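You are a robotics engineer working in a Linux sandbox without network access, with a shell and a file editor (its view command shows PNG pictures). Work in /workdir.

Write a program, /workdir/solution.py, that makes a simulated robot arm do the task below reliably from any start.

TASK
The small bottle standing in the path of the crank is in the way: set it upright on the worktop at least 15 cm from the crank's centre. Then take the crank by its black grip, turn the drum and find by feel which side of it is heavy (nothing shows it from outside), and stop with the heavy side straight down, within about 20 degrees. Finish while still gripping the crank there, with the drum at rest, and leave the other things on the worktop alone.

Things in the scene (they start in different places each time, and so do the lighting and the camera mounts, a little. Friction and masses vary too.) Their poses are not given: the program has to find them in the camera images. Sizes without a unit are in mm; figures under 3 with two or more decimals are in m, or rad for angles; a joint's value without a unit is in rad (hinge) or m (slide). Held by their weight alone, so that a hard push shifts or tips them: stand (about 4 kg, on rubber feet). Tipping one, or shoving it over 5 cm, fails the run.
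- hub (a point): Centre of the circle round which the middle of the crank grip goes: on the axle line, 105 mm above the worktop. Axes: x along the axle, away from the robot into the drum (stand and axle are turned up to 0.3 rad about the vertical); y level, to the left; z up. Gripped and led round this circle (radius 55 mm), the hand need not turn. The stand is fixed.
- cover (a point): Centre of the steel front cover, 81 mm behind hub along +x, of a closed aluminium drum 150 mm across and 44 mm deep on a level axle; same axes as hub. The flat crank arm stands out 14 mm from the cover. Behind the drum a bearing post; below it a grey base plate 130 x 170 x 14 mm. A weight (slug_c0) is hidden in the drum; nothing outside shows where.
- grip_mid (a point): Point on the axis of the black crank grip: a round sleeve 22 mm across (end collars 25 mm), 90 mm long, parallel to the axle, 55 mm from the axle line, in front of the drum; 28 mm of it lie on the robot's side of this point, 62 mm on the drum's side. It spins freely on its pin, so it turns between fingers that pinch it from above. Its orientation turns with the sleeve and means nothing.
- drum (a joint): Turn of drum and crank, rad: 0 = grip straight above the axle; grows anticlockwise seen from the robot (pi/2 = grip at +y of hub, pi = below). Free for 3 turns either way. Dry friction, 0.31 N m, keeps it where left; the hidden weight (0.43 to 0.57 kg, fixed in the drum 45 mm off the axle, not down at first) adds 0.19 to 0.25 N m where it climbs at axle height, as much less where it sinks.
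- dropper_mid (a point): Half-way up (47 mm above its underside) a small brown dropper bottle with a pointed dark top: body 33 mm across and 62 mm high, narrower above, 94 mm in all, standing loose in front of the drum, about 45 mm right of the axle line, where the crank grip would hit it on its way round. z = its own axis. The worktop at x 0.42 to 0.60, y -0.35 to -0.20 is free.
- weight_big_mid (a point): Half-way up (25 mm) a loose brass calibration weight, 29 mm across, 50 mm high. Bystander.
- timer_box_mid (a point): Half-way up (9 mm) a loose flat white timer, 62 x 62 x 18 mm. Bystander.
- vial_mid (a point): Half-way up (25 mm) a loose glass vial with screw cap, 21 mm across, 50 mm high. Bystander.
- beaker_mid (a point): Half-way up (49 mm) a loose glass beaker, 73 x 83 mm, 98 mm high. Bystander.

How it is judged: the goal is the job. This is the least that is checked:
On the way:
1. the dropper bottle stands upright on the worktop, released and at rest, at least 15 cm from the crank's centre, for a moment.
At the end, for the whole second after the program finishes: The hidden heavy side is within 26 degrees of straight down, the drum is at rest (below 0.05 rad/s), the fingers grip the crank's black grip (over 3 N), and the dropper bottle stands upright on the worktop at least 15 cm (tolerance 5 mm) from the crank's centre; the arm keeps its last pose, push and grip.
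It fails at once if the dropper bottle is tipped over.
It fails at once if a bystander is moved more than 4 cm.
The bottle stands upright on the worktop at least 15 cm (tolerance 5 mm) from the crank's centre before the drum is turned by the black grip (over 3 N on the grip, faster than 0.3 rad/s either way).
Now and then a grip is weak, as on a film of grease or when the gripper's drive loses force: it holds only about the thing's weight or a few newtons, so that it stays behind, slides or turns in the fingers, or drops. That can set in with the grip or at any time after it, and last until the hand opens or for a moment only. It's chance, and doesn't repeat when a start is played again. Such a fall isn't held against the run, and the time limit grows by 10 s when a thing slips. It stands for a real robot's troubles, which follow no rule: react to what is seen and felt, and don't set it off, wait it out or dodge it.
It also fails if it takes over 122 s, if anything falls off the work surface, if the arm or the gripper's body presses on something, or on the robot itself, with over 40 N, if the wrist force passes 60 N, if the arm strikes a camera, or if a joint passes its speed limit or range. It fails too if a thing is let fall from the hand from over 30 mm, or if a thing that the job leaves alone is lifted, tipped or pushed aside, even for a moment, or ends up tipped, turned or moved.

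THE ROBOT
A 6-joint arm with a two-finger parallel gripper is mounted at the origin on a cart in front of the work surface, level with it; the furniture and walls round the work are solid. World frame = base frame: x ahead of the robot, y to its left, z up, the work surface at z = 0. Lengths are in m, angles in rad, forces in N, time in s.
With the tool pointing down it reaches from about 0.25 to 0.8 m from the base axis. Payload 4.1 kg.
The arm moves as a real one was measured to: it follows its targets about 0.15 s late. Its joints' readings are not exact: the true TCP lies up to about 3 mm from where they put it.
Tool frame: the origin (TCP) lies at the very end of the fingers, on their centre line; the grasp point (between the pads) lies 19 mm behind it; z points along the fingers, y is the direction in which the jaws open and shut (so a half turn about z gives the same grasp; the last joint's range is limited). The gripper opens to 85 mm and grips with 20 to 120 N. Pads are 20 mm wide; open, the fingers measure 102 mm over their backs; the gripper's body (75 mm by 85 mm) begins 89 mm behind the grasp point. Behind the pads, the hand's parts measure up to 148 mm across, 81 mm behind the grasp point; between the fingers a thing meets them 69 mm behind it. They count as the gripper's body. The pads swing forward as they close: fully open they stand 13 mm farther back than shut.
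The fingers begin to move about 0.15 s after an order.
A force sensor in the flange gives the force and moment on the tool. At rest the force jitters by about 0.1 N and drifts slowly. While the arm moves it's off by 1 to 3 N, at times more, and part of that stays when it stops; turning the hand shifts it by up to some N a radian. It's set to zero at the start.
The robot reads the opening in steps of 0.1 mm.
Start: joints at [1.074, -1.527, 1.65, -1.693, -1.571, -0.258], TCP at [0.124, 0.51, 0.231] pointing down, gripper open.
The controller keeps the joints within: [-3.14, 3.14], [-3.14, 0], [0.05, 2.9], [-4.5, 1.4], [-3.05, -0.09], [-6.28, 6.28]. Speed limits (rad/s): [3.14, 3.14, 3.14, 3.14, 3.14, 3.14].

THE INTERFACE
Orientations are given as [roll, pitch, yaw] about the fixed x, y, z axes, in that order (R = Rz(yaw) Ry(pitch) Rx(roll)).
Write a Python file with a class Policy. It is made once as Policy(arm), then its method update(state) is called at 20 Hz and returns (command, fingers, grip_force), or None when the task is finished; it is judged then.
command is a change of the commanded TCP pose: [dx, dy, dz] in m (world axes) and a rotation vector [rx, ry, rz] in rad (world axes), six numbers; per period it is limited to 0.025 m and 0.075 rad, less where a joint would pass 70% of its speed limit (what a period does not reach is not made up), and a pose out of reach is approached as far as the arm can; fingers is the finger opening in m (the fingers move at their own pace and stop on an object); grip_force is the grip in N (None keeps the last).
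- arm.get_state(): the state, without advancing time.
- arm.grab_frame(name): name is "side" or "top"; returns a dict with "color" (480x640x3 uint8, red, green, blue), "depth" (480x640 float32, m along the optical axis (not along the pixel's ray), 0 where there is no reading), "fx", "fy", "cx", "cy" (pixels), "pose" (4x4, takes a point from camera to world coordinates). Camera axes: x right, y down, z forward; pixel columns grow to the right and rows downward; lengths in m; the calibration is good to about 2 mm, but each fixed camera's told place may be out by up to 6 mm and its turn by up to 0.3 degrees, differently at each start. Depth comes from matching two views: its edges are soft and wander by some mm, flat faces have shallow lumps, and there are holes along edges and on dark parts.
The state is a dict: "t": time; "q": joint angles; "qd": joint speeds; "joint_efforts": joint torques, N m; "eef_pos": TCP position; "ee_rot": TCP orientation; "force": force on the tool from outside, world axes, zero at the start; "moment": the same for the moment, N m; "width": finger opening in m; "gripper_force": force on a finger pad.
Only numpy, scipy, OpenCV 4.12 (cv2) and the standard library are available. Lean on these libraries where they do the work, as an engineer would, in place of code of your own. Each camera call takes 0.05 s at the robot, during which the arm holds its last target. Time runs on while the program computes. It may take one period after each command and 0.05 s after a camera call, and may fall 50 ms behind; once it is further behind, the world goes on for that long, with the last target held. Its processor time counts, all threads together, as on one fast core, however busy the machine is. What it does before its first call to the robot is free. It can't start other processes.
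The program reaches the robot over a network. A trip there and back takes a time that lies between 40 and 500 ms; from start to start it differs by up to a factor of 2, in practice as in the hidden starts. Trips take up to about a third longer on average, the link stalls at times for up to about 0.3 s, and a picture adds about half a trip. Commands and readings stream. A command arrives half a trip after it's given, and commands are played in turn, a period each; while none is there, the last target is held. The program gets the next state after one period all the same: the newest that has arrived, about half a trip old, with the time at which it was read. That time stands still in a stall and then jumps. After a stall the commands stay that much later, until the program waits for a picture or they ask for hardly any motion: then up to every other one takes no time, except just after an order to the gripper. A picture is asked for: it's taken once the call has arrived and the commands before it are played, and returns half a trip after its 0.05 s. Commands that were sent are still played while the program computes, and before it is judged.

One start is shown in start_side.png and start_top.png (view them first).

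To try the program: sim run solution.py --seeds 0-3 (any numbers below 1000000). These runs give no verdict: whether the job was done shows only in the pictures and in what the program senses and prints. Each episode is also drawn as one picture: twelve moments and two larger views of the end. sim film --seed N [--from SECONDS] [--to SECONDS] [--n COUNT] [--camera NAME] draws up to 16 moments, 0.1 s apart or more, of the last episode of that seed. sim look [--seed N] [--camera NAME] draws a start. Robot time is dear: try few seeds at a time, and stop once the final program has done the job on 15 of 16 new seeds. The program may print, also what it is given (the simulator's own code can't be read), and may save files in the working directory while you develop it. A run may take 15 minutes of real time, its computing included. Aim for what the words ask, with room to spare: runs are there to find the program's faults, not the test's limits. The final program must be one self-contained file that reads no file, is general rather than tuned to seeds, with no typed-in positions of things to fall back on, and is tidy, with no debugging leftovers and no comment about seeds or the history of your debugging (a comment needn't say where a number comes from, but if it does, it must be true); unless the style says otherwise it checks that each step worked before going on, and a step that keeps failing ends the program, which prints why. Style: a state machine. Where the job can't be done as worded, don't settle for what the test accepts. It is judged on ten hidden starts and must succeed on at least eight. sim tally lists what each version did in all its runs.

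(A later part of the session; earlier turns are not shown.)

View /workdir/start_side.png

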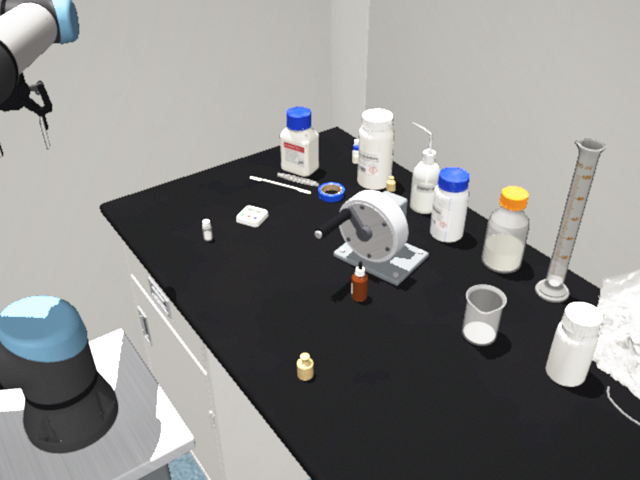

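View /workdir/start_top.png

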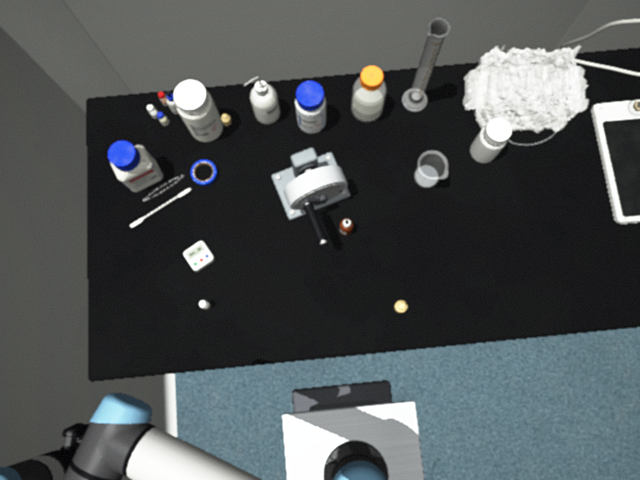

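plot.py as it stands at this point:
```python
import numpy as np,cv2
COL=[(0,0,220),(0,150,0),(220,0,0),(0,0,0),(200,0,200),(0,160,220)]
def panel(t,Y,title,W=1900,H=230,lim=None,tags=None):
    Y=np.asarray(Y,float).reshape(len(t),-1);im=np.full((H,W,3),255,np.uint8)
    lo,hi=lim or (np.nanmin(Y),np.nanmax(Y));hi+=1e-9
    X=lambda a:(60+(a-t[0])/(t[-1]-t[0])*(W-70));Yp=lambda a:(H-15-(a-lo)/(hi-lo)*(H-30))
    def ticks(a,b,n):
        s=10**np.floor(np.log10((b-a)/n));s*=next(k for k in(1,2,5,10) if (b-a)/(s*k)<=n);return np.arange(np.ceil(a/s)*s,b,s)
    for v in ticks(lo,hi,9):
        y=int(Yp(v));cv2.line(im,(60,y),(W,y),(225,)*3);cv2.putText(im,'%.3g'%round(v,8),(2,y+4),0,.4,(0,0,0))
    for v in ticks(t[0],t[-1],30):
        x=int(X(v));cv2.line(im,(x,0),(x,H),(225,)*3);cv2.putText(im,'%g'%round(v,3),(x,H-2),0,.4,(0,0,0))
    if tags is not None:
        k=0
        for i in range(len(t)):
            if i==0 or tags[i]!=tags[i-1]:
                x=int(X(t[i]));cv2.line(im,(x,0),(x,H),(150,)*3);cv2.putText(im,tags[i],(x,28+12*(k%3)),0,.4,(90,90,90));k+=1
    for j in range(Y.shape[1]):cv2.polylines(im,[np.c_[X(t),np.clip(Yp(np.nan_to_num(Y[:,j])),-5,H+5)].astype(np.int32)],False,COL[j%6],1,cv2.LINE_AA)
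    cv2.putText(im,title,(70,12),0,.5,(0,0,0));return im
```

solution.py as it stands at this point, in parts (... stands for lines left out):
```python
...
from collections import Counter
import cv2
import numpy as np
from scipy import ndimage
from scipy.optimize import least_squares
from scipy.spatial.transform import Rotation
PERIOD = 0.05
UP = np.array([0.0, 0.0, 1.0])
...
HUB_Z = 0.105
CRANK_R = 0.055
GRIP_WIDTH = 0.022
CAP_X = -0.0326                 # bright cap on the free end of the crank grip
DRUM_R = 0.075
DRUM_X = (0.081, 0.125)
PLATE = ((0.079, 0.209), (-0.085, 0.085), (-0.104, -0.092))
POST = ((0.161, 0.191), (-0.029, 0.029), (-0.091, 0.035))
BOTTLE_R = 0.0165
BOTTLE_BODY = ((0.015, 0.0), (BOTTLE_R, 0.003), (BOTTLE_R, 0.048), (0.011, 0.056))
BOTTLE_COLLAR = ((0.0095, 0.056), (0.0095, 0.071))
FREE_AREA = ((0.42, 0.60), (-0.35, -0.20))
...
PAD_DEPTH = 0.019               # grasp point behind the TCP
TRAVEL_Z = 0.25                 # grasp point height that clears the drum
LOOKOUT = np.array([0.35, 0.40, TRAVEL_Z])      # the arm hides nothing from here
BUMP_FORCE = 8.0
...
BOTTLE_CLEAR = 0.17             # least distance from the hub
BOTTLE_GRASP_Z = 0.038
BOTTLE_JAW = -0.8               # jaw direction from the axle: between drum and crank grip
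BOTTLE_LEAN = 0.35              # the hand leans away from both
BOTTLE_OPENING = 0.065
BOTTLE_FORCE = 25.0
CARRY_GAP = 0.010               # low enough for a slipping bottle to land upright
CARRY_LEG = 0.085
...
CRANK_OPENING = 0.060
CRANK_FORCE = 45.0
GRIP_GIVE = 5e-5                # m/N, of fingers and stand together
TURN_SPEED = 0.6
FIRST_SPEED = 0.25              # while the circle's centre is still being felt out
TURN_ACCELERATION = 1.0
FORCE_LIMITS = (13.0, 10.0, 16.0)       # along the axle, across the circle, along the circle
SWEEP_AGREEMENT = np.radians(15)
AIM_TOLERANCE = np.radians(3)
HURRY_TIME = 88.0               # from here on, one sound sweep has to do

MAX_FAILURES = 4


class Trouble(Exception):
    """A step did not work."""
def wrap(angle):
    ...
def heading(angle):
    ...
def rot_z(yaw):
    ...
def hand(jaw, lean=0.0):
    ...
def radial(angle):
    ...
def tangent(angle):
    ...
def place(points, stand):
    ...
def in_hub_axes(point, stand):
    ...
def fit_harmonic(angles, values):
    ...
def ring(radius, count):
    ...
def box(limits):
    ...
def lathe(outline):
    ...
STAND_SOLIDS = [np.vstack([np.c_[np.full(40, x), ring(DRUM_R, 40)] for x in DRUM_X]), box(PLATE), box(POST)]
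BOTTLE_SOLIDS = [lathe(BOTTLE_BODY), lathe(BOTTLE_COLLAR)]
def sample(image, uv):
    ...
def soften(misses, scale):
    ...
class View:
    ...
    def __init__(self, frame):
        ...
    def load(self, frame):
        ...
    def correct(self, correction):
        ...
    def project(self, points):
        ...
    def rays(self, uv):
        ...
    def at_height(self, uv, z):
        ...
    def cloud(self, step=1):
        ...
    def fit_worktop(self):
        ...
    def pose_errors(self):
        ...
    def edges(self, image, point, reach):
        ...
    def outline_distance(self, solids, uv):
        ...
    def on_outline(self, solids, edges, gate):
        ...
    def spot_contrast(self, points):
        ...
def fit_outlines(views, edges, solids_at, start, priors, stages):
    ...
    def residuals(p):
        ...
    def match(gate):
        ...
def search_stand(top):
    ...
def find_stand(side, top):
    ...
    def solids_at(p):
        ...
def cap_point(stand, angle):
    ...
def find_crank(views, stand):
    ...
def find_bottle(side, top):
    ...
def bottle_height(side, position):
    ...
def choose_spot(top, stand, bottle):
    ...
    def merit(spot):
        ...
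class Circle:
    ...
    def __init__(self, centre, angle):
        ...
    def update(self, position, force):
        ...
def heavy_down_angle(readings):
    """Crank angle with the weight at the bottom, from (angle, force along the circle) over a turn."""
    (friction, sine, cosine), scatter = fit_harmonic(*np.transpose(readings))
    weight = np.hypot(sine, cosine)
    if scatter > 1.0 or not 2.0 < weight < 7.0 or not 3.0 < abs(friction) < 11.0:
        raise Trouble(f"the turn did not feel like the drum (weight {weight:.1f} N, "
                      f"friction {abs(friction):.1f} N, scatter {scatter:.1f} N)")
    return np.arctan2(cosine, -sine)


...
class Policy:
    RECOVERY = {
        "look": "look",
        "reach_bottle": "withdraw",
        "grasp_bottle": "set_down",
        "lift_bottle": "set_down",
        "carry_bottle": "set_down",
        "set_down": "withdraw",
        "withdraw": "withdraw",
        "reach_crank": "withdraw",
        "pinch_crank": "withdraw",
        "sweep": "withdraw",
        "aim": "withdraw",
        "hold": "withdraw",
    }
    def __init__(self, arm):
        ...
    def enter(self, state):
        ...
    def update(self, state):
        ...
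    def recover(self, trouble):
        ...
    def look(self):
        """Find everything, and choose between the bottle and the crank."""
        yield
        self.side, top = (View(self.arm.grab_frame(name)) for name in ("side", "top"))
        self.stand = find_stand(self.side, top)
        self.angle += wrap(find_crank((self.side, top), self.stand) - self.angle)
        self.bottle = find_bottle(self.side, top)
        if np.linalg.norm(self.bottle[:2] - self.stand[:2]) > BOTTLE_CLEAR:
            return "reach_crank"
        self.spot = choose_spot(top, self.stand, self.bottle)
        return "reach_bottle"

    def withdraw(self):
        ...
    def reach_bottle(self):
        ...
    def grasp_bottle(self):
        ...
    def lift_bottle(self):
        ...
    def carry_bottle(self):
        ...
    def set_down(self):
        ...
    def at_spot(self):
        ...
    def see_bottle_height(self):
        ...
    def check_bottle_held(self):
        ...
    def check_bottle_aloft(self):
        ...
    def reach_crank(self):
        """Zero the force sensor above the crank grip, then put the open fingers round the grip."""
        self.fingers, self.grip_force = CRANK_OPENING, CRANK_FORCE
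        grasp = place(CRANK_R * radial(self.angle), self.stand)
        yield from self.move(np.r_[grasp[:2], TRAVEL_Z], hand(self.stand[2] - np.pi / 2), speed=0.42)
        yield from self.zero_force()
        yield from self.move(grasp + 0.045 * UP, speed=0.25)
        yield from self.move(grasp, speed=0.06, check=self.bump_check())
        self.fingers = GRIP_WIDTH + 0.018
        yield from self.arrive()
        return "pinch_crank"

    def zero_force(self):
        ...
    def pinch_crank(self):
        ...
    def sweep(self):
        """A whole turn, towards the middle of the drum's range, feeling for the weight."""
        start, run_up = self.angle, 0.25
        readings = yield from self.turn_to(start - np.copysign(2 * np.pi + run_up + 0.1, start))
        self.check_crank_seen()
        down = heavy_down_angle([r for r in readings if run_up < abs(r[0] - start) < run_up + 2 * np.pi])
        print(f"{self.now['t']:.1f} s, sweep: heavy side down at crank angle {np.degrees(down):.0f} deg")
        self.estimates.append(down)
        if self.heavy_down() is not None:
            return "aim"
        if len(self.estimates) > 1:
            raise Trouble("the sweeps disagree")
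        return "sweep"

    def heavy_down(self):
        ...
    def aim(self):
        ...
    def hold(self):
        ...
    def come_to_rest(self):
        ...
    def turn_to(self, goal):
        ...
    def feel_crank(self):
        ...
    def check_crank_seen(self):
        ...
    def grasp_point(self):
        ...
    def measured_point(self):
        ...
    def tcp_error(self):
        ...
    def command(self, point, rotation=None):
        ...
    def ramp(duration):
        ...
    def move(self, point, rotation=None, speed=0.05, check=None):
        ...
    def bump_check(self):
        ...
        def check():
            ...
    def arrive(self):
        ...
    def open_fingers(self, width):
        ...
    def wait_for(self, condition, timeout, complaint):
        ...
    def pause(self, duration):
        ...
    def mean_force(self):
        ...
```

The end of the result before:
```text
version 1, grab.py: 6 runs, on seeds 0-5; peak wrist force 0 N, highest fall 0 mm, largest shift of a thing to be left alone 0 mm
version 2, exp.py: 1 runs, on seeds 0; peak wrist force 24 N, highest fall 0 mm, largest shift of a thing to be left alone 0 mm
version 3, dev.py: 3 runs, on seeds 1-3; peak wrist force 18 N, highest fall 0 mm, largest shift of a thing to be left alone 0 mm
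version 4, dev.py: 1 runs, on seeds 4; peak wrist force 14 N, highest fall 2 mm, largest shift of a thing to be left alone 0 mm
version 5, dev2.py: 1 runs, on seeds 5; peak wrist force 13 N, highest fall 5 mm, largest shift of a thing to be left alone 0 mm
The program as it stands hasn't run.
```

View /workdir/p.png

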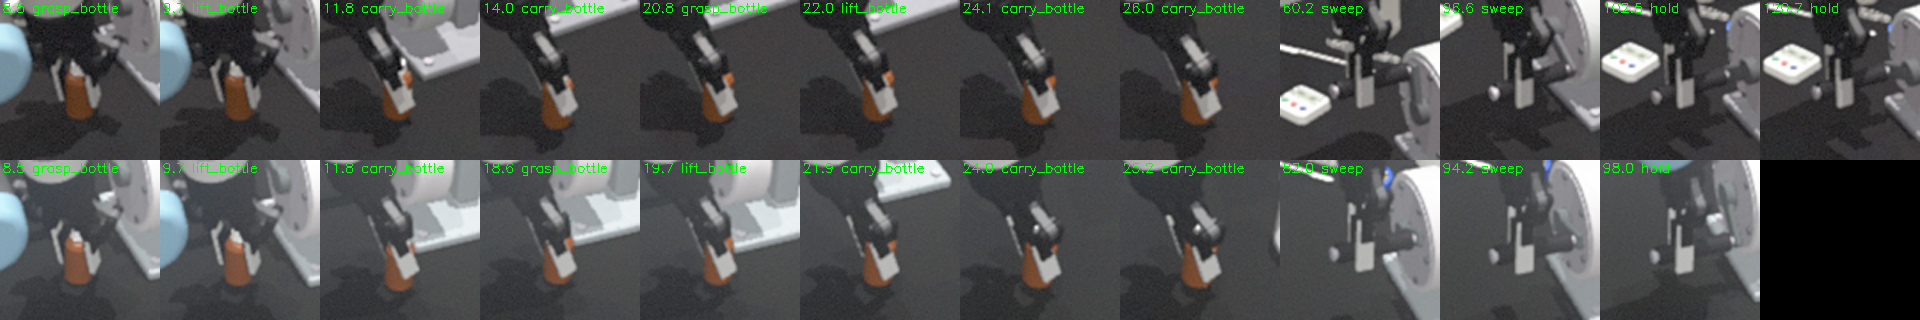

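```bash
cd /workdir; cat > t6.py <<'E'
from solution import *;import pickle,glob,sys
np.set_printoptions(precision=0,suppress=True,linewidth=200)
for fn in sys.argv[1:]:
    log,pics,notes,est=pickle.load(open(fn,'rb'));t=np.array([l['t'] for l in log]);V={}
    for T,st,n,f in pics:
        if st=='look':
            V[n]=View(f)
            if n=='top':s=find_stand(V['side'],V['top'])
        elif st in('sweep','hold'):
            v=V['side'];v.load(f);l=log[np.searchsorted(t,T)-1]
            print(fn[-9:-4],st,round(l['ca'],2),round(float(v.dark)),np.array([sample(v.grey,v.project(cap_point(s,l['ca'])+dz*UP)+ring(1.2,6)).mean()-v.dark for dz in np.arange(-.015,.016,.003)]))
E
python3 t6.py data/run*
```

```text
49458 sweep -5.48 27 [ 6. 22. 46. 66. 72. 73. 70. 50. 21. -1. -4.]
49458 sweep 1.08 27 [11. 31. 55. 70. 74. 72. 59. 33.  6. -5. -2.]
49458 hold -0.57 27 [ 8. 26. 51. 68. 73. 74. 66. 41. 12. -5. -5.]
51417 sweep -5.84 29 [ 13.  39.  73. 102. 129. 158. 166. 117.  51.   9.   1.]
51417 sweep 0.73 29 [ 12.  40.  81. 115. 137. 158. 158. 112.  47.   8.   2.]
51417 hold 3.4 29 [ 20.  45.  77. 110. 142. 174. 183. 143.  75.  23.   4.]
53559 sweep -5.68 26 [ 12.  27.  55.  81.  96. 113. 125.  99.  44.   4.  -5.]
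53559 sweep 0.89 26 [170. 162. 127. 104. 107. 129. 139.  99.  46.  43. 103.]
53559 hold -0.24 26 [  5.  27.  59.  85.  99. 119. 135. 109.  51.   1.  -5.]
55796 sweep -6.03 23 [  7.  19.  37.  62.  99. 122. 103.  51.   8.  -4.  -1.]
55796 sweep 4.22 23 [  2.  24.  57.  93. 131. 162. 157. 102.  39.   4.  -0.]
55796 hold 2.04 23 [48. 64. 77. 76. 51. 21.  2.  0.  2.  2.  3.]
55796 hold 2.02 23 [ 3. 21. 42. 61. 80. 88. 70. 33.  3. -3.  1.]
57343 sweep 5.23 28 [ 7. 20. 43. 68. 85. 95. 89. 62. 28.  6.  3.]
57343 sweep -1.34 28 [16. 37. 64. 84. 94. 93. 74. 40. 12.  3.  5.]
57343 hold -2.37 28 [16. 35. 60. 82. 94. 98. 81. 49. 19.  4.  4.]
```

```bash
cd /workdir; python3 - <<'E'
s=open('solution.py').read()
def rep(a,b):
    global s
    assert s.count(a)==1,a
    s=s.replace(a,b)
rep("HURRY_TIME = 88.0 ","HURRY_TIME = 72.0 ")
rep('''        yield from self.zero_force()
''','''        if self.heavy_down() is None:
            yield from self.zero_force()
''')
rep('''    weight = np.hypot(sine, cosine)
    if scatter > 1.0 or not 2.0 < weight < 7.0 or not 3.0 < abs(friction) < 11.0:
        raise Trouble(f"the turn did not feel like the drum (weight {weight:.1f} N, "
                      f"friction {abs(friction):.1f} N, scatter {scatter:.1f} N)")
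    return np.arctan2(cosine, -sine)
''','''    weight, down = np.hypot(sine, cosine), np.arctan2(cosine, -sine)
    felt = f"weight {weight:.1f} N, friction {abs(friction):.1f} N, scatter {scatter:.1f} N"
    if scatter > 1.0 or not 2.0 < weight < 7.0 or not 3.0 < abs(friction) < 11.0:
        raise Trouble(f"the turn did not feel like the drum ({felt})")
    print(f"The heavy side is down at crank angle {np.degrees(down):.0f} deg ({felt})")
    return down
''')
rep('''        down = heavy_down_angle([r for r in readings if run_up < abs(r[0] - start) < run_up + 2 * np.pi])
        print(f"{self.now['t']:.1f} s, sweep: heavy side down at crank angle {np.degrees(down):.0f} deg")
        self.estimates.append(down)
''','''        whole_turn = [r for r in readings if run_up < abs(r[0] - start) < run_up + 2 * np.pi]
        self.estimates.append(heavy_down_angle(whole_turn))
''')
rep('''        if np.linalg.norm(self.bottle[:2] - self.stand[:2]) > BOTTLE_CLEAR:
''','''        distance = np.linalg.norm(self.bottle[:2] - self.stand[:2])
        if distance > BOTTLE_CLEAR:
            print(f"The bottle stands upright {100 * distance:.0f} cm from the crank's centre")
''')
open('solution.py','w').write(s)
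E
sim run solution.py --seeds 100-103
```

```text
seed 100: ran (70.92 s, 0.71 s of it while the program computed)
  peaks (forces smoothed over 0.04 s; joint_speed as a share of its limit): {'wrist_N': 11.9, 'joint_speed': 0.39}
  printed:
    The bottle stands upright 34 cm from the crank's centre
    The heavy side is down at crank angle -51 deg (weight 4.6 N, friction 6.1 N, scatter 0.3 N)
    The heavy side is down at crank angle -52 deg (weight 4.6 N, friction 6.1 N, scatter 0.3 N)
    Done: holding the crank at -51 deg, heavy side down
seed 101: ran (73.7 s, 0.72 s of it while the program computed)
  peaks (forces smoothed over 0.04 s; joint_speed as a share of its limit): {'wrist_N': 13.26, 'joint_speed': 0.42}
  printed:
    The bottle stands upright 26 cm from the crank's centre
    The heavy side is down at crank angle -59 deg (weight 4.4 N, friction 6.1 N, scatter 0.3 N)
    The heavy side is down at crank angle -57 deg (weight 4.3 N, friction 6.2 N, scatter 0.3 N)
    Done: holding the crank at -58 deg, heavy side down
seed 102: ran (88.43 s, 0.84 s of it while the program computed)
  peaks (forces smoothed over 0.04 s; joint_speed as a share of its limit): {'wrist_N': 17.08, 'joint_speed': 0.45}
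  printed:
    The bottle stands upright 33 cm from the crank's centre
    50.7 s, sweep: the crank binds or slips in the fingers; trying again
    The bottle stands upright 34 cm from the crank's centre
    The heavy side is down at crank angle -61 deg (weight 3.6 N, friction 6.1 N, scatter 0.3 N)
    Done: holding the crank at -61 deg, heavy side down
seed 103: ran (121.79 s, 1.25 s of it while the program computed)
  peaks (forces smoothed over 0.04 s; joint_speed as a share of its limit): {'wrist_N': 26.77, 'joint_speed': 0.46}
  printed:
    The bottle stands upright 22 cm from the crank's centre
    48.6 s, sweep: the crank binds or slips in the fingers; trying again
    The bottle stands upright 25 cm from the crank's centre
    72.8 s, sweep: the crank binds or slips in the fingers; trying again
    The bottle stands upright 26 cm from the crank's centre
    96.5 s, sweep: the crank binds or slips in the fingers; trying again
    The bottle stands upright 28 cm from the crank's centre
    Giving up: sweep failed 4 times, last because the crank binds or slips in the fingers
seed 100 drawn, picture: /workdir/pics/film_16_100.png
seed 101 drawn, picture: /workdir/pics/film_16_101.png
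seed 102 drawn, picture: /workdir/pics/film_16_102.png
seed 103 drawn, picture: /workdir/pics/film_16_103.png
4 run
```

View /workdir/pics/film_16_103.png

```bash
cd /workdir; sim tally; sim film --seed 103 --from 43 --to 50 --n 12 --camera side; (cat solution.py wrap.py; echo "MAX_FAILURES=1") > dev.py; sim run dev.py --seeds 102-103;  python3 ev.py $(ls -t data/run* | head -2)
```

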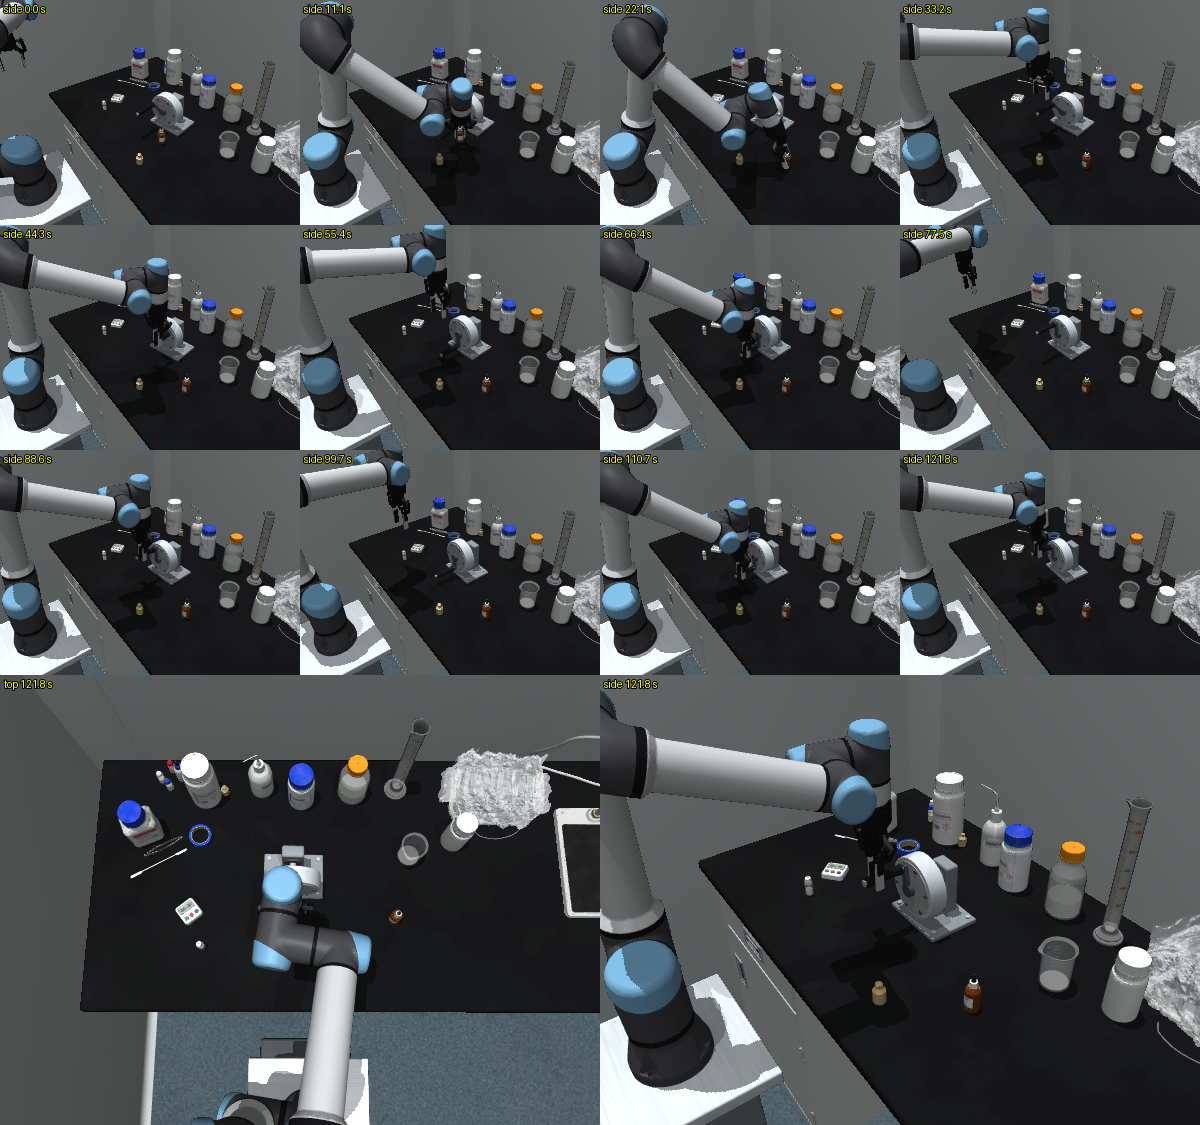

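```text
version 1, grab.py: 6 runs, on seeds 0-5; peak wrist force 0 N, highest fall 0 mm, largest shift of a thing to be left alone 0 mm
version 2, exp.py: 1 runs, on seeds 0; peak wrist force 24 N, highest fall 0 mm, largest shift of a thing to be left alone 0 mm
version 3, dev.py: 3 runs, on seeds 1-3; peak wrist force 18 N, highest fall 0 mm, largest shift of a thing to be left alone 0 mm
version 4, dev.py: 1 runs, on seeds 4; peak wrist force 14 N, highest fall 2 mm, largest shift of a thing to be left alone 0 mm
version 5, dev2.py: 1 runs, on seeds 5; peak wrist force 13 N, highest fall 5 mm, largest shift of a thing to be left alone 0 mm
version 6, solution.py as it stands: 4 runs, on seeds 100-103; peak wrist force 27 N, highest fall 0 mm, largest shift of a thing to be left alone 0 mm
picture: /workdir/pics/part_0_103.png
seed 102: ran (10.92 s, 0.33 s of it while the program computed)
  peaks (forces smoothed over 0.04 s; joint_speed as a share of its limit): {'wrist_N': 2.59, 'joint_speed': 0.45}
  printed:
    Giving up: lift_bottle failed 1 times, last because the hold on the bottle has gone weak
    log 50363 [0.0]
seed 103: ran (50.27 s, 0.61 s of it while the program computed)
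  peaks (forces smoothed over 0.04 s; joint_speed as a share of its limit): {'wrist_N': 18.13, 'joint_speed': 0.46}
  printed:
    The bottle stands upright 22 cm from the crank's centre
    Giving up: sweep failed 1 times, last because the crank binds or slips in the fingers
    log 51245 [0.0, 9.5, 10.5, 10.0, 11.0]
seed 102 drawn, picture: /workdir/pics/film_18_102.png
seed 103 drawn, picture: /workdir/pics/film_18_103.png
2 run
51245 failed T 49 start 1.09 est [] torque-down -110.8 err -80.2 fric 5.8 amp 4.0 max Fx Fr Ft [ 3.24  9.35 11.02] centre [ 0.31 -6.17  2.36] gf 46 [0.0, 9.5, 10.5, 10.0, 11.0]
```

View /workdir/v0.png

View /workdir/pics/part_0_103.png

```bash
cd /workdir; cat > a3.py <<'E'
from plot import *;from solution import *;import pickle,sys
log,pics,notes,est=pickle.load(open(sys.argv[1],'rb'));log=[l for l in log if l['tag'] in('sweep','failed')]
G=lambda k:np.array([l[k] for l in log]);t=G('t');th=G('ca');s=log[-1]['stand'];A=rot_z(s[2])
F=(G('force')-G('F0'))@A;M=(G('moment')-G('moment')[:3].mean(0))@A
cv2.imwrite('v1.png',np.vstack([panel(t,F,'F hub',H=300),panel(t,np.c_[(F*radial(th)).sum(1),(F*tangent(th)).sum(1)],'Fr Ft',H=300),panel(t,M,'M'),panel(t,G('cc')*1e3,'c',H=300),panel(t,th,'th')]))
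E
python3 a3.py data/run_51245.pkl
```

View /workdir/v1.png

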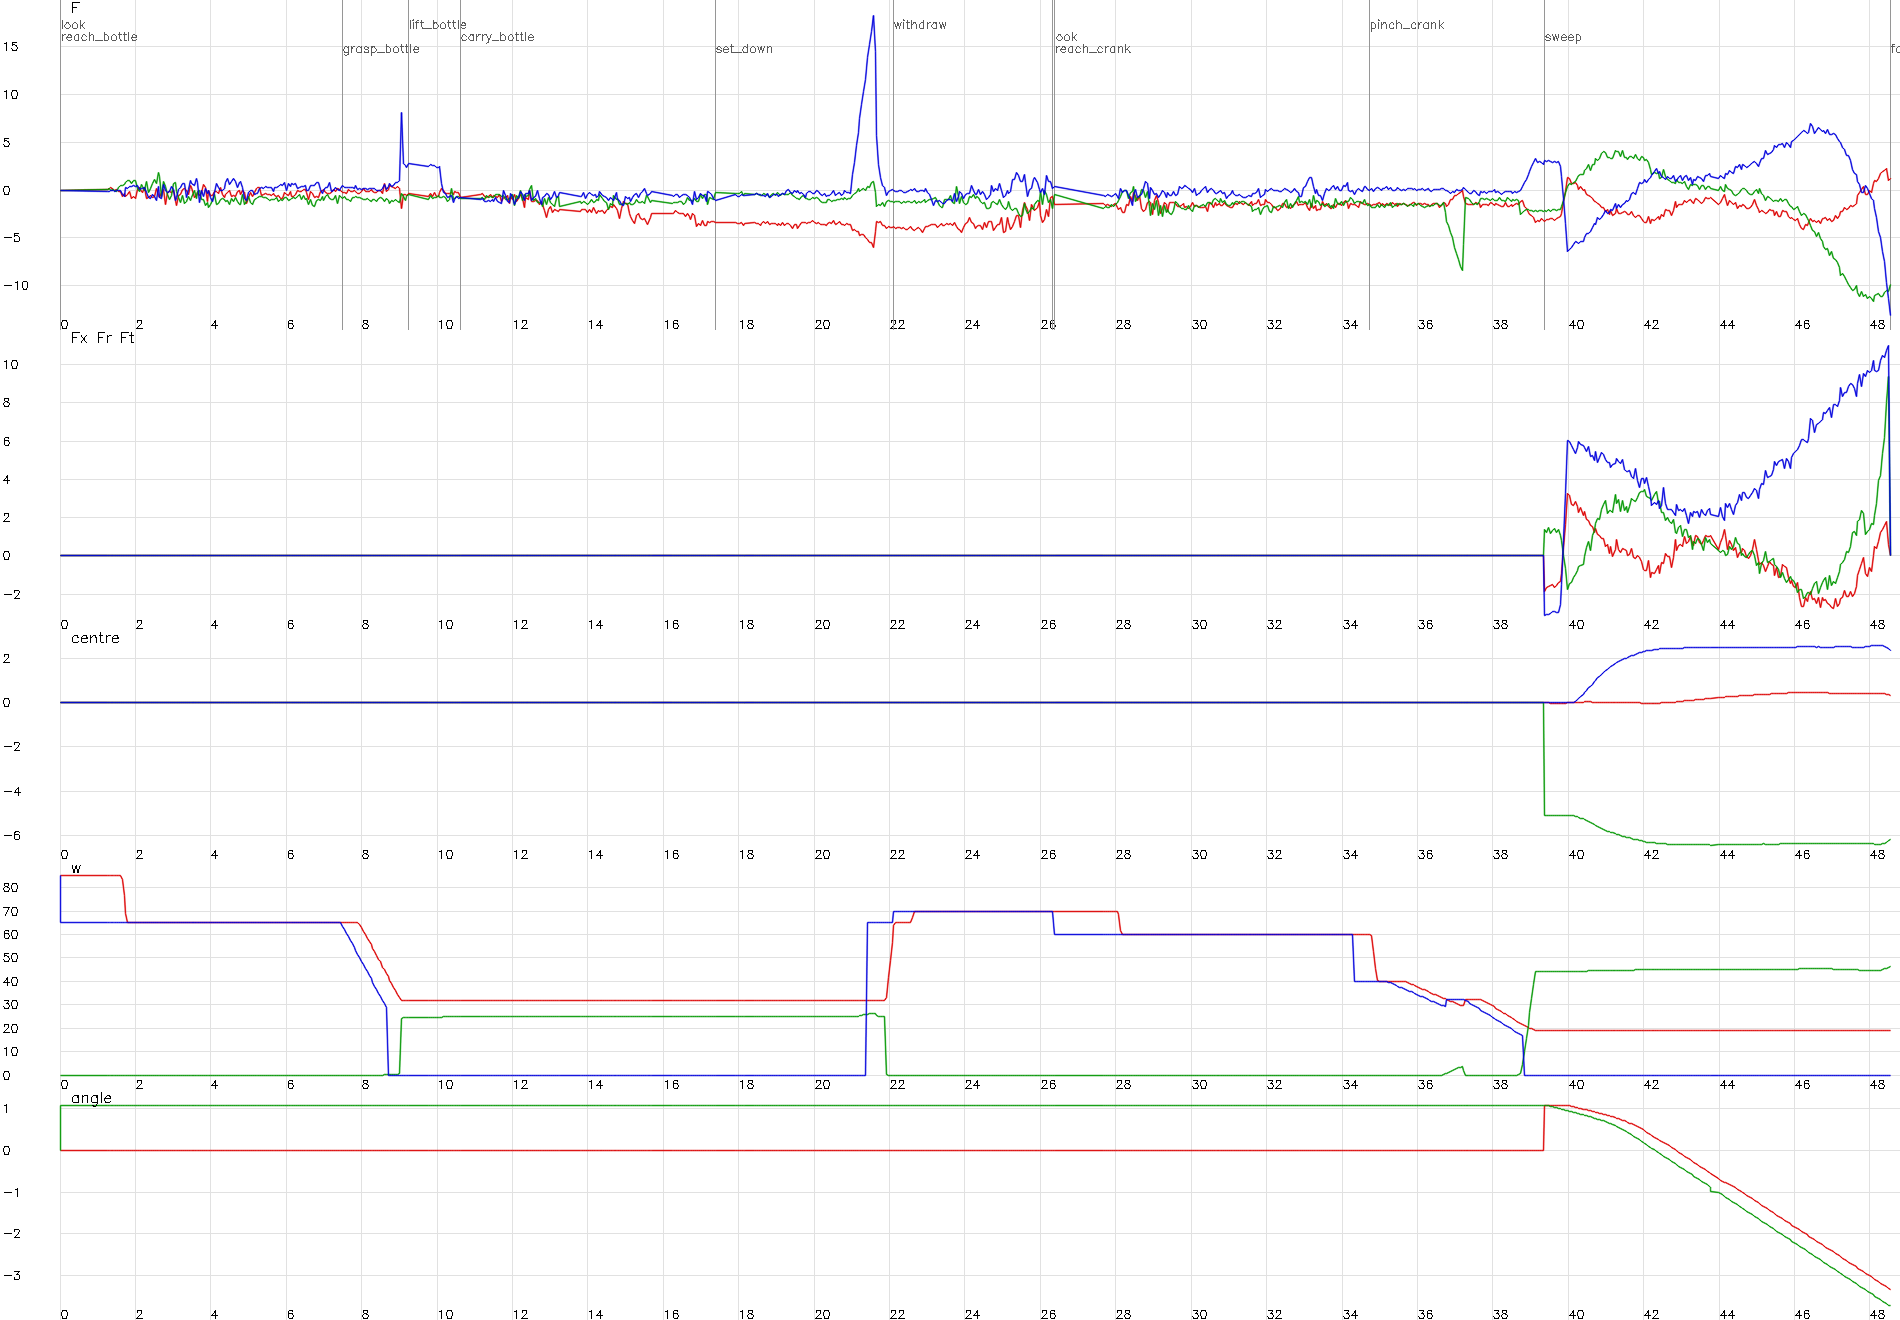

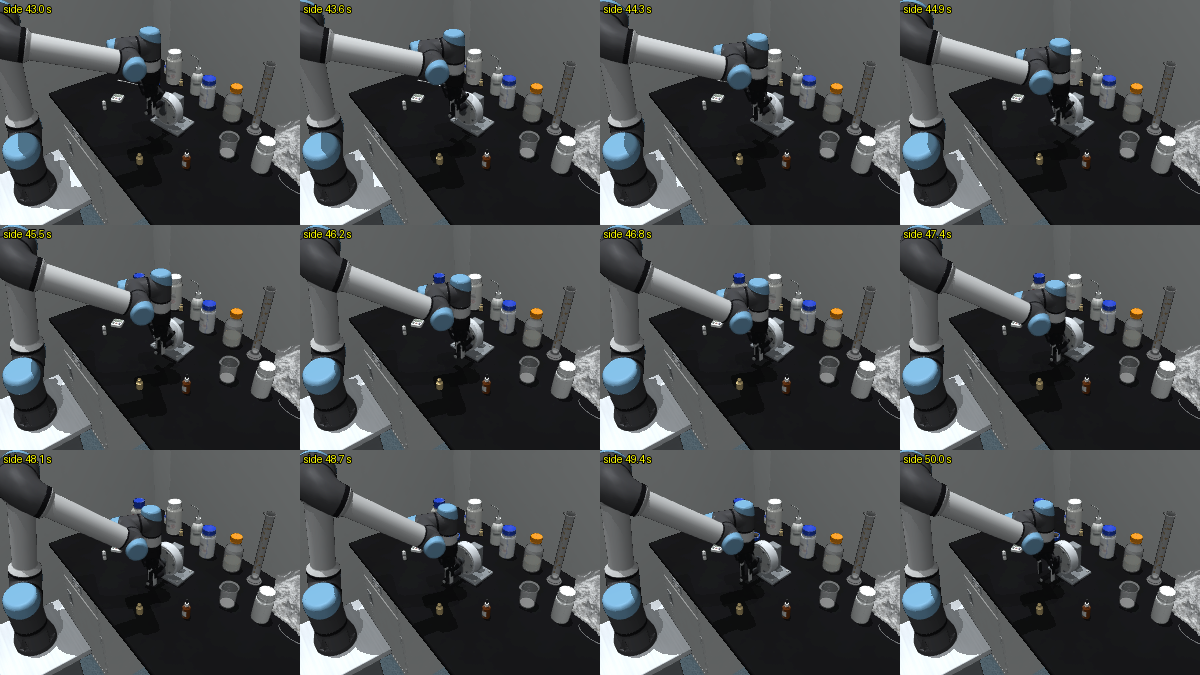

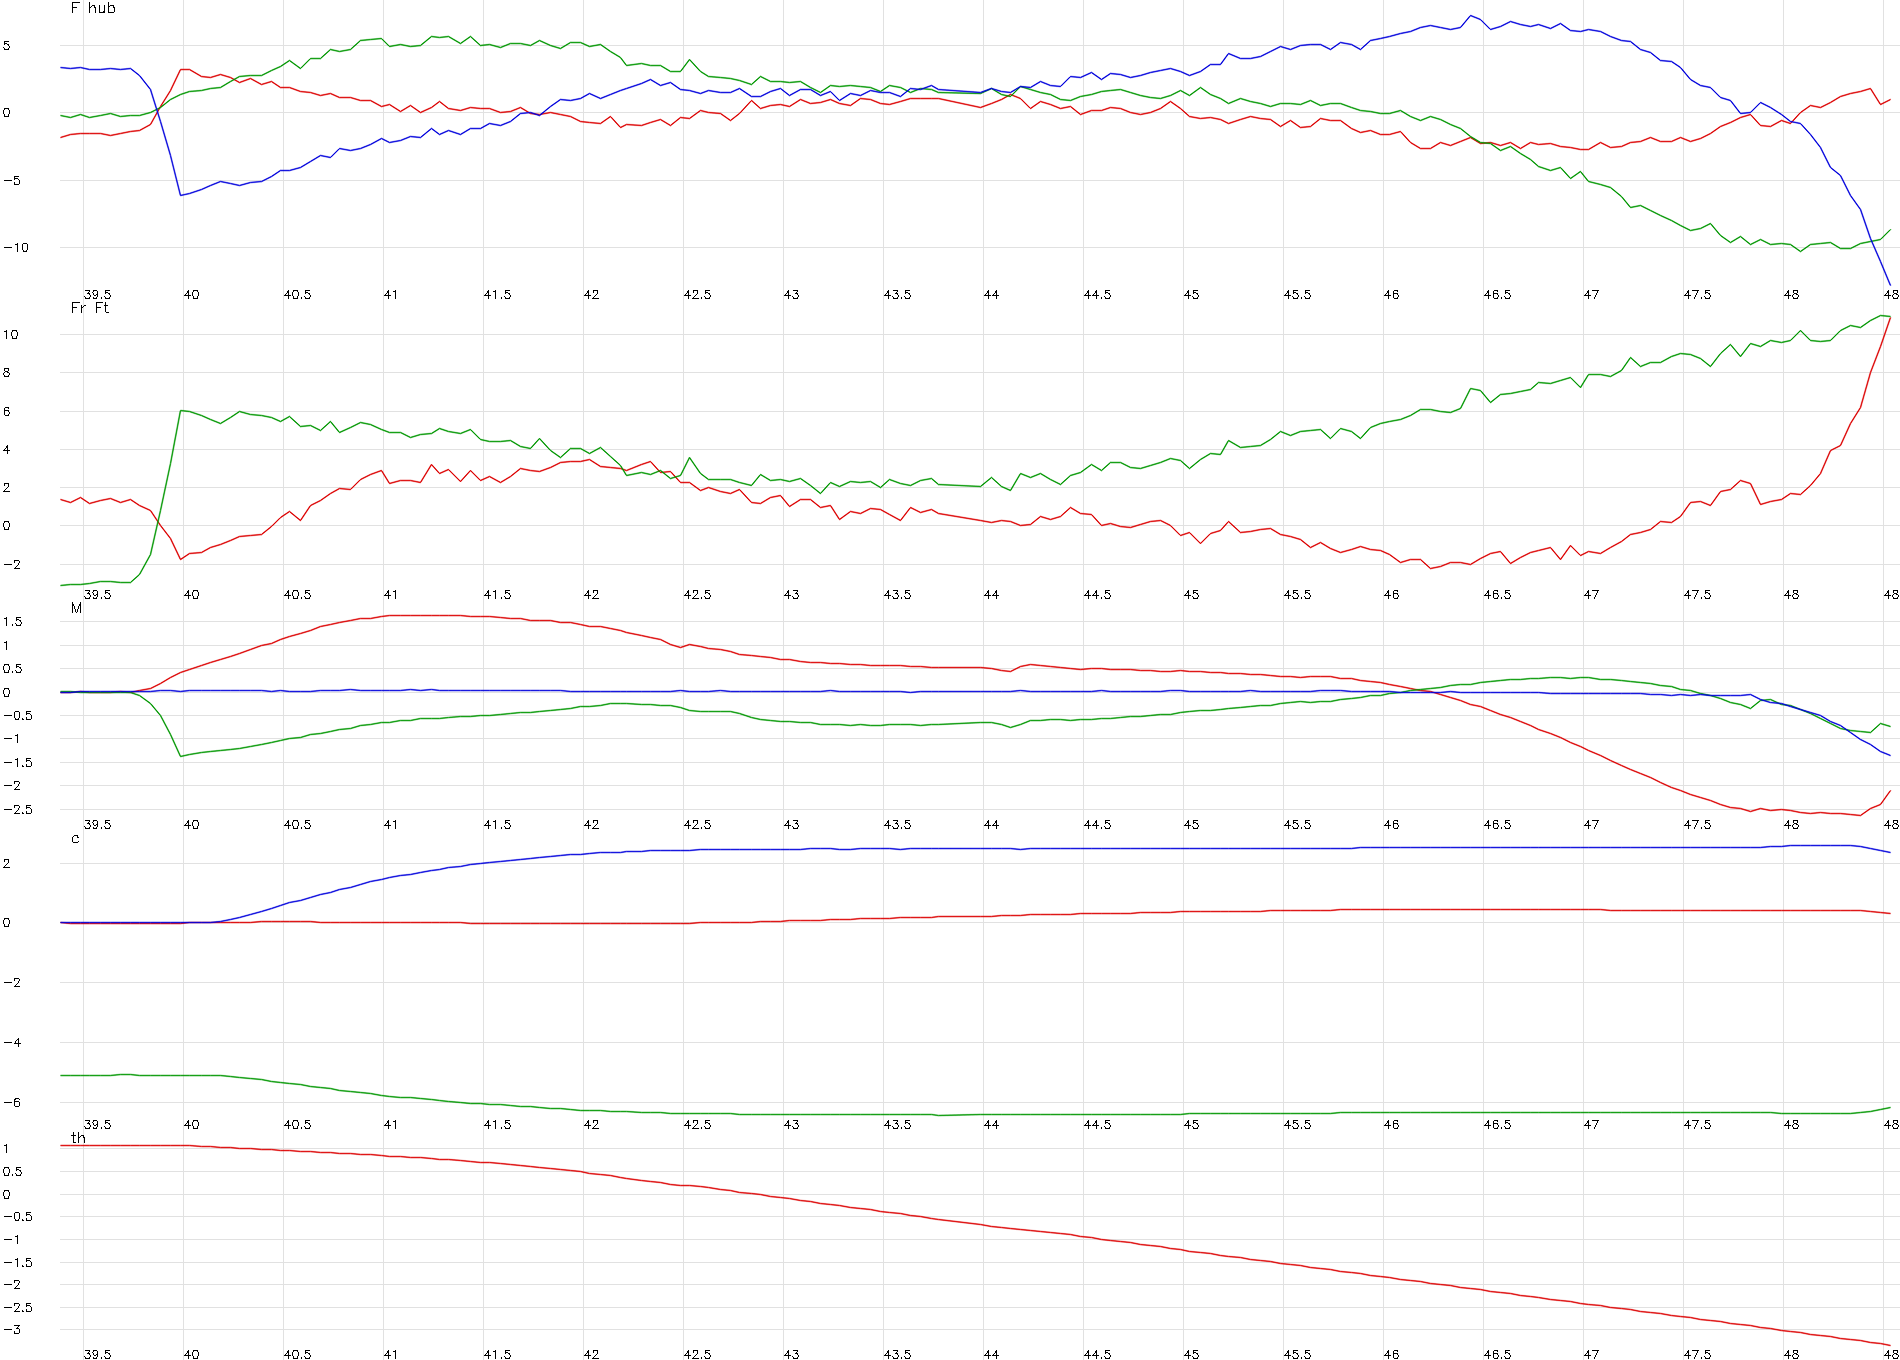

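```bash
cd /workdir; cat > mu.py <<'E'
import numpy as np
feet=np.array([[.09,.073],[.09,-.073],[.198,.073],[.198,-.073]]);W=40;com=.135
gx,gy=np.meshgrid(.144+.09*np.tan(np.linspace(-1.55,1.55,81)),.09*np.tan(np.linspace(-1.55,1.55,41)));C=np.c_[gx.ravel(),gy.ravel()];D=np.linalg.norm(feet[None]-C[:,None],axis=2)
def need(x,th,T,N,fx=0):
    p=np.array([x,.055*np.sin(th),.105+.055*np.cos(th)]);F=T*np.array([0,np.cos(th),-np.sin(th)])+N*np.array([0,np.sin(th),np.cos(th)])+[fx,0,0]
    M=np.cross(p,F)+np.cross([com,0,0],[0,0,-W])
    n=np.linalg.lstsq(np.array([np.ones(4),feet[:,1],-(feet[:,0]-.144)]),[W-F[2],-M[0],-M[1]+(W-F[2])*.144],rcond=None)[0]
    if n.min()<0:
        s=np.array([1,-1,-1,1]);i=n.argmin();n=n-s*s[i]*n[i]
        if n.min()<-1e-9:return 9
    return np.max(abs((p[0]-C[:,0])*F[1]-(p[1]-C[:,1])*F[0])/(D@n))
print('seen',need(0,-2.9,-9.5,-2.3))
ths=np.radians(np.arange(0,360,22.5));np.set_printoptions(precision=2,suppress=True,linewidth=200)
print(np.degrees(ths))
for x in(0,.035,.045):
  for T in(10.3,7.5):
    print('x',x,'T',T);print('  N=0   ',np.array([need(x,t,T,0) for t in ths]))
    for P in(4,8):print('  down',P,np.array([need(x,t,T,-P*np.cos(t)) for t in ths]))
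    Ns=np.arange(-10,10.1,1);R=np.array([[need(x,t,T,n) for n in Ns] for t in ths]);print('  best  ',R.min(1));print('  N     ',Ns[R.argmin(1)])
E
python3 mu.py
```

```text
seen 0.4660989158201836
[  0.   22.5  45.   67.5  90.  112.5 135.  157.5 180.  202.5 225.  247.5 270.  292.5 315.  337.5]
x 0 T 10.3
  N=0    [0.6  0.44 0.29 0.14 0.   0.13 0.26 0.38 0.49 0.55 0.5  0.32 0.   0.4  0.67 0.71]
  down 4 [0.49 0.32 0.19 0.09 0.   0.08 0.18 0.29 0.42 0.54 0.58 0.41 0.   0.54 0.76 0.67]
  down 8 [0.41 0.23 0.11 0.04 0.   0.04 0.1  0.22 0.37 0.53 0.65 0.5  0.   0.68 0.84 0.64]
  best   [0.38 0.18 0.01 0.01 0.   0.01 0.01 0.17 0.34 0.53 0.25 0.03 0.   0.03 0.34 0.62]
  N      [-10. -10. -10.  -4.   0.   4.  10.  10.  10.  10.  -7.  -4.   0.   4.   7. -10.]
x 0 T 7.5
  N=0    [0.4  0.32 0.21 0.11 0.   0.1  0.2  0.29 0.35 0.37 0.32 0.19 0.   0.21 0.37 0.43]
  down 4 [0.33 0.22 0.12 0.05 0.   0.05 0.12 0.2  0.3  0.39 0.4  0.28 0.   0.32 0.47 0.44]
  down 8 [0.28 0.14 0.04 0.   0.   0.   0.04 0.14 0.26 0.4  0.48 0.36 0.   0.42 0.55 0.45]
  best   [0.26 0.1  0.01 0.   0.   0.   0.01 0.1  0.25 0.31 0.03 0.01 0.   0.01 0.03 0.4 ]
  N      [-10. -10.  -8.  -3.   0.   3.   8.  10.  10. -10.  -7.  -3.   0.   3.   7.   7.]
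x 0.035 T 10.3
  N=0    [0.49 0.37 0.24 0.12 0.   0.11 0.22 0.32 0.41 0.45 0.4  0.25 0.   0.29 0.51 0.56]
  down 4 [0.41 0.27 0.16 0.07 0.   0.07 0.15 0.25 0.35 0.45 0.47 0.32 0.   0.4  0.6  0.55]
  down 8 [0.35 0.2  0.09 0.03 0.   0.03 0.09 0.18 0.31 0.45 0.52 0.39 0.   0.51 0.67 0.53]
  best   [0.32 0.15 0.01 0.01 0.   0.01 0.01 0.15 0.29 0.45 0.02 0.02 0.   0.02 0.02 0.53]
  N      [-10. -10. -10.  -4.   0.   4.  10.  10.  10.   4. -10.  -4.   0.   4.  10. -10.]
x 0.035 T 7.5
  N=0    [0.33 0.26 0.18 0.09 0.   0.09 0.17 0.24 0.3  0.31 0.26 0.15 0.   0.17 0.29 0.35]
  down 4 [0.28 0.18 0.1  0.04 0.   0.04 0.1  0.17 0.25 0.32 0.33 0.22 0.   0.25 0.38 0.36]
  down 8 [0.24 0.12 0.04 0.   0.   0.   0.04 0.12 0.22 0.34 0.39 0.29 0.   0.33 0.45 0.37]
  best   [0.22 0.08 0.01 0.   0.   0.   0.01 0.08 0.21 0.23 0.02 0.01 0.   0.01 0.02 0.27]
  N      [-10. -10.  -8.  -3.   0.   3.   8.  10.  10. -10.  -7.  -3.   0.   3.   7.  10.]
x 0.045 T 10.3
  N=0    [0.46 0.35 0.23 0.11 0.   0.11 0.21 0.31 0.39 0.42 0.37 0.23 0.   0.27 0.47 0.52]
  down 4 [0.38 0.26 0.15 0.07 0.   0.07 0.14 0.23 0.33 0.42 0.44 0.3  0.   0.37 0.55 0.51]
  down 8 [0.33 0.19 0.09 0.03 0.   0.03 0.08 0.18 0.29 0.42 0.49 0.37 0.   0.46 0.63 0.5 ]
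  best   [0.31 0.15 0.01 0.01 0.   0.01 0.01 0.14 0.28 0.42 0.02 0.02 0.   0.02 0.02 0.5 ]
  N      [-10. -10. -10.  -4.   0.   4.  10.  10.  10.  -6. -10.  -4.   0.   4.  10. -10.]
x 0.045 T 7.5
  N=0    [0.31 0.25 0.17 0.09 0.   0.08 0.16 0.23 0.28 0.29 0.25 0.14 0.   0.15 0.27 0.32]
  down 4 [0.26 0.17 0.1  0.04 0.   0.04 0.1  0.16 0.24 0.31 0.31 0.21 0.   0.23 0.35 0.34]
  down 8 [0.23 0.11 0.04 0.   0.   0.   0.04 0.11 0.21 0.32 0.37 0.27 0.   0.31 0.42 0.35]
  best   [0.21 0.08 0.01 0.   0.   0.   0.01 0.08 0.2  0.21 0.02 0.01 0.   0.01 0.02 0.24]
  N      [-10. -10.  -8.  -3.   0.   3.   8.  10.  10. -10.  -7.  -3.   0.   3.   7.  10.]
```

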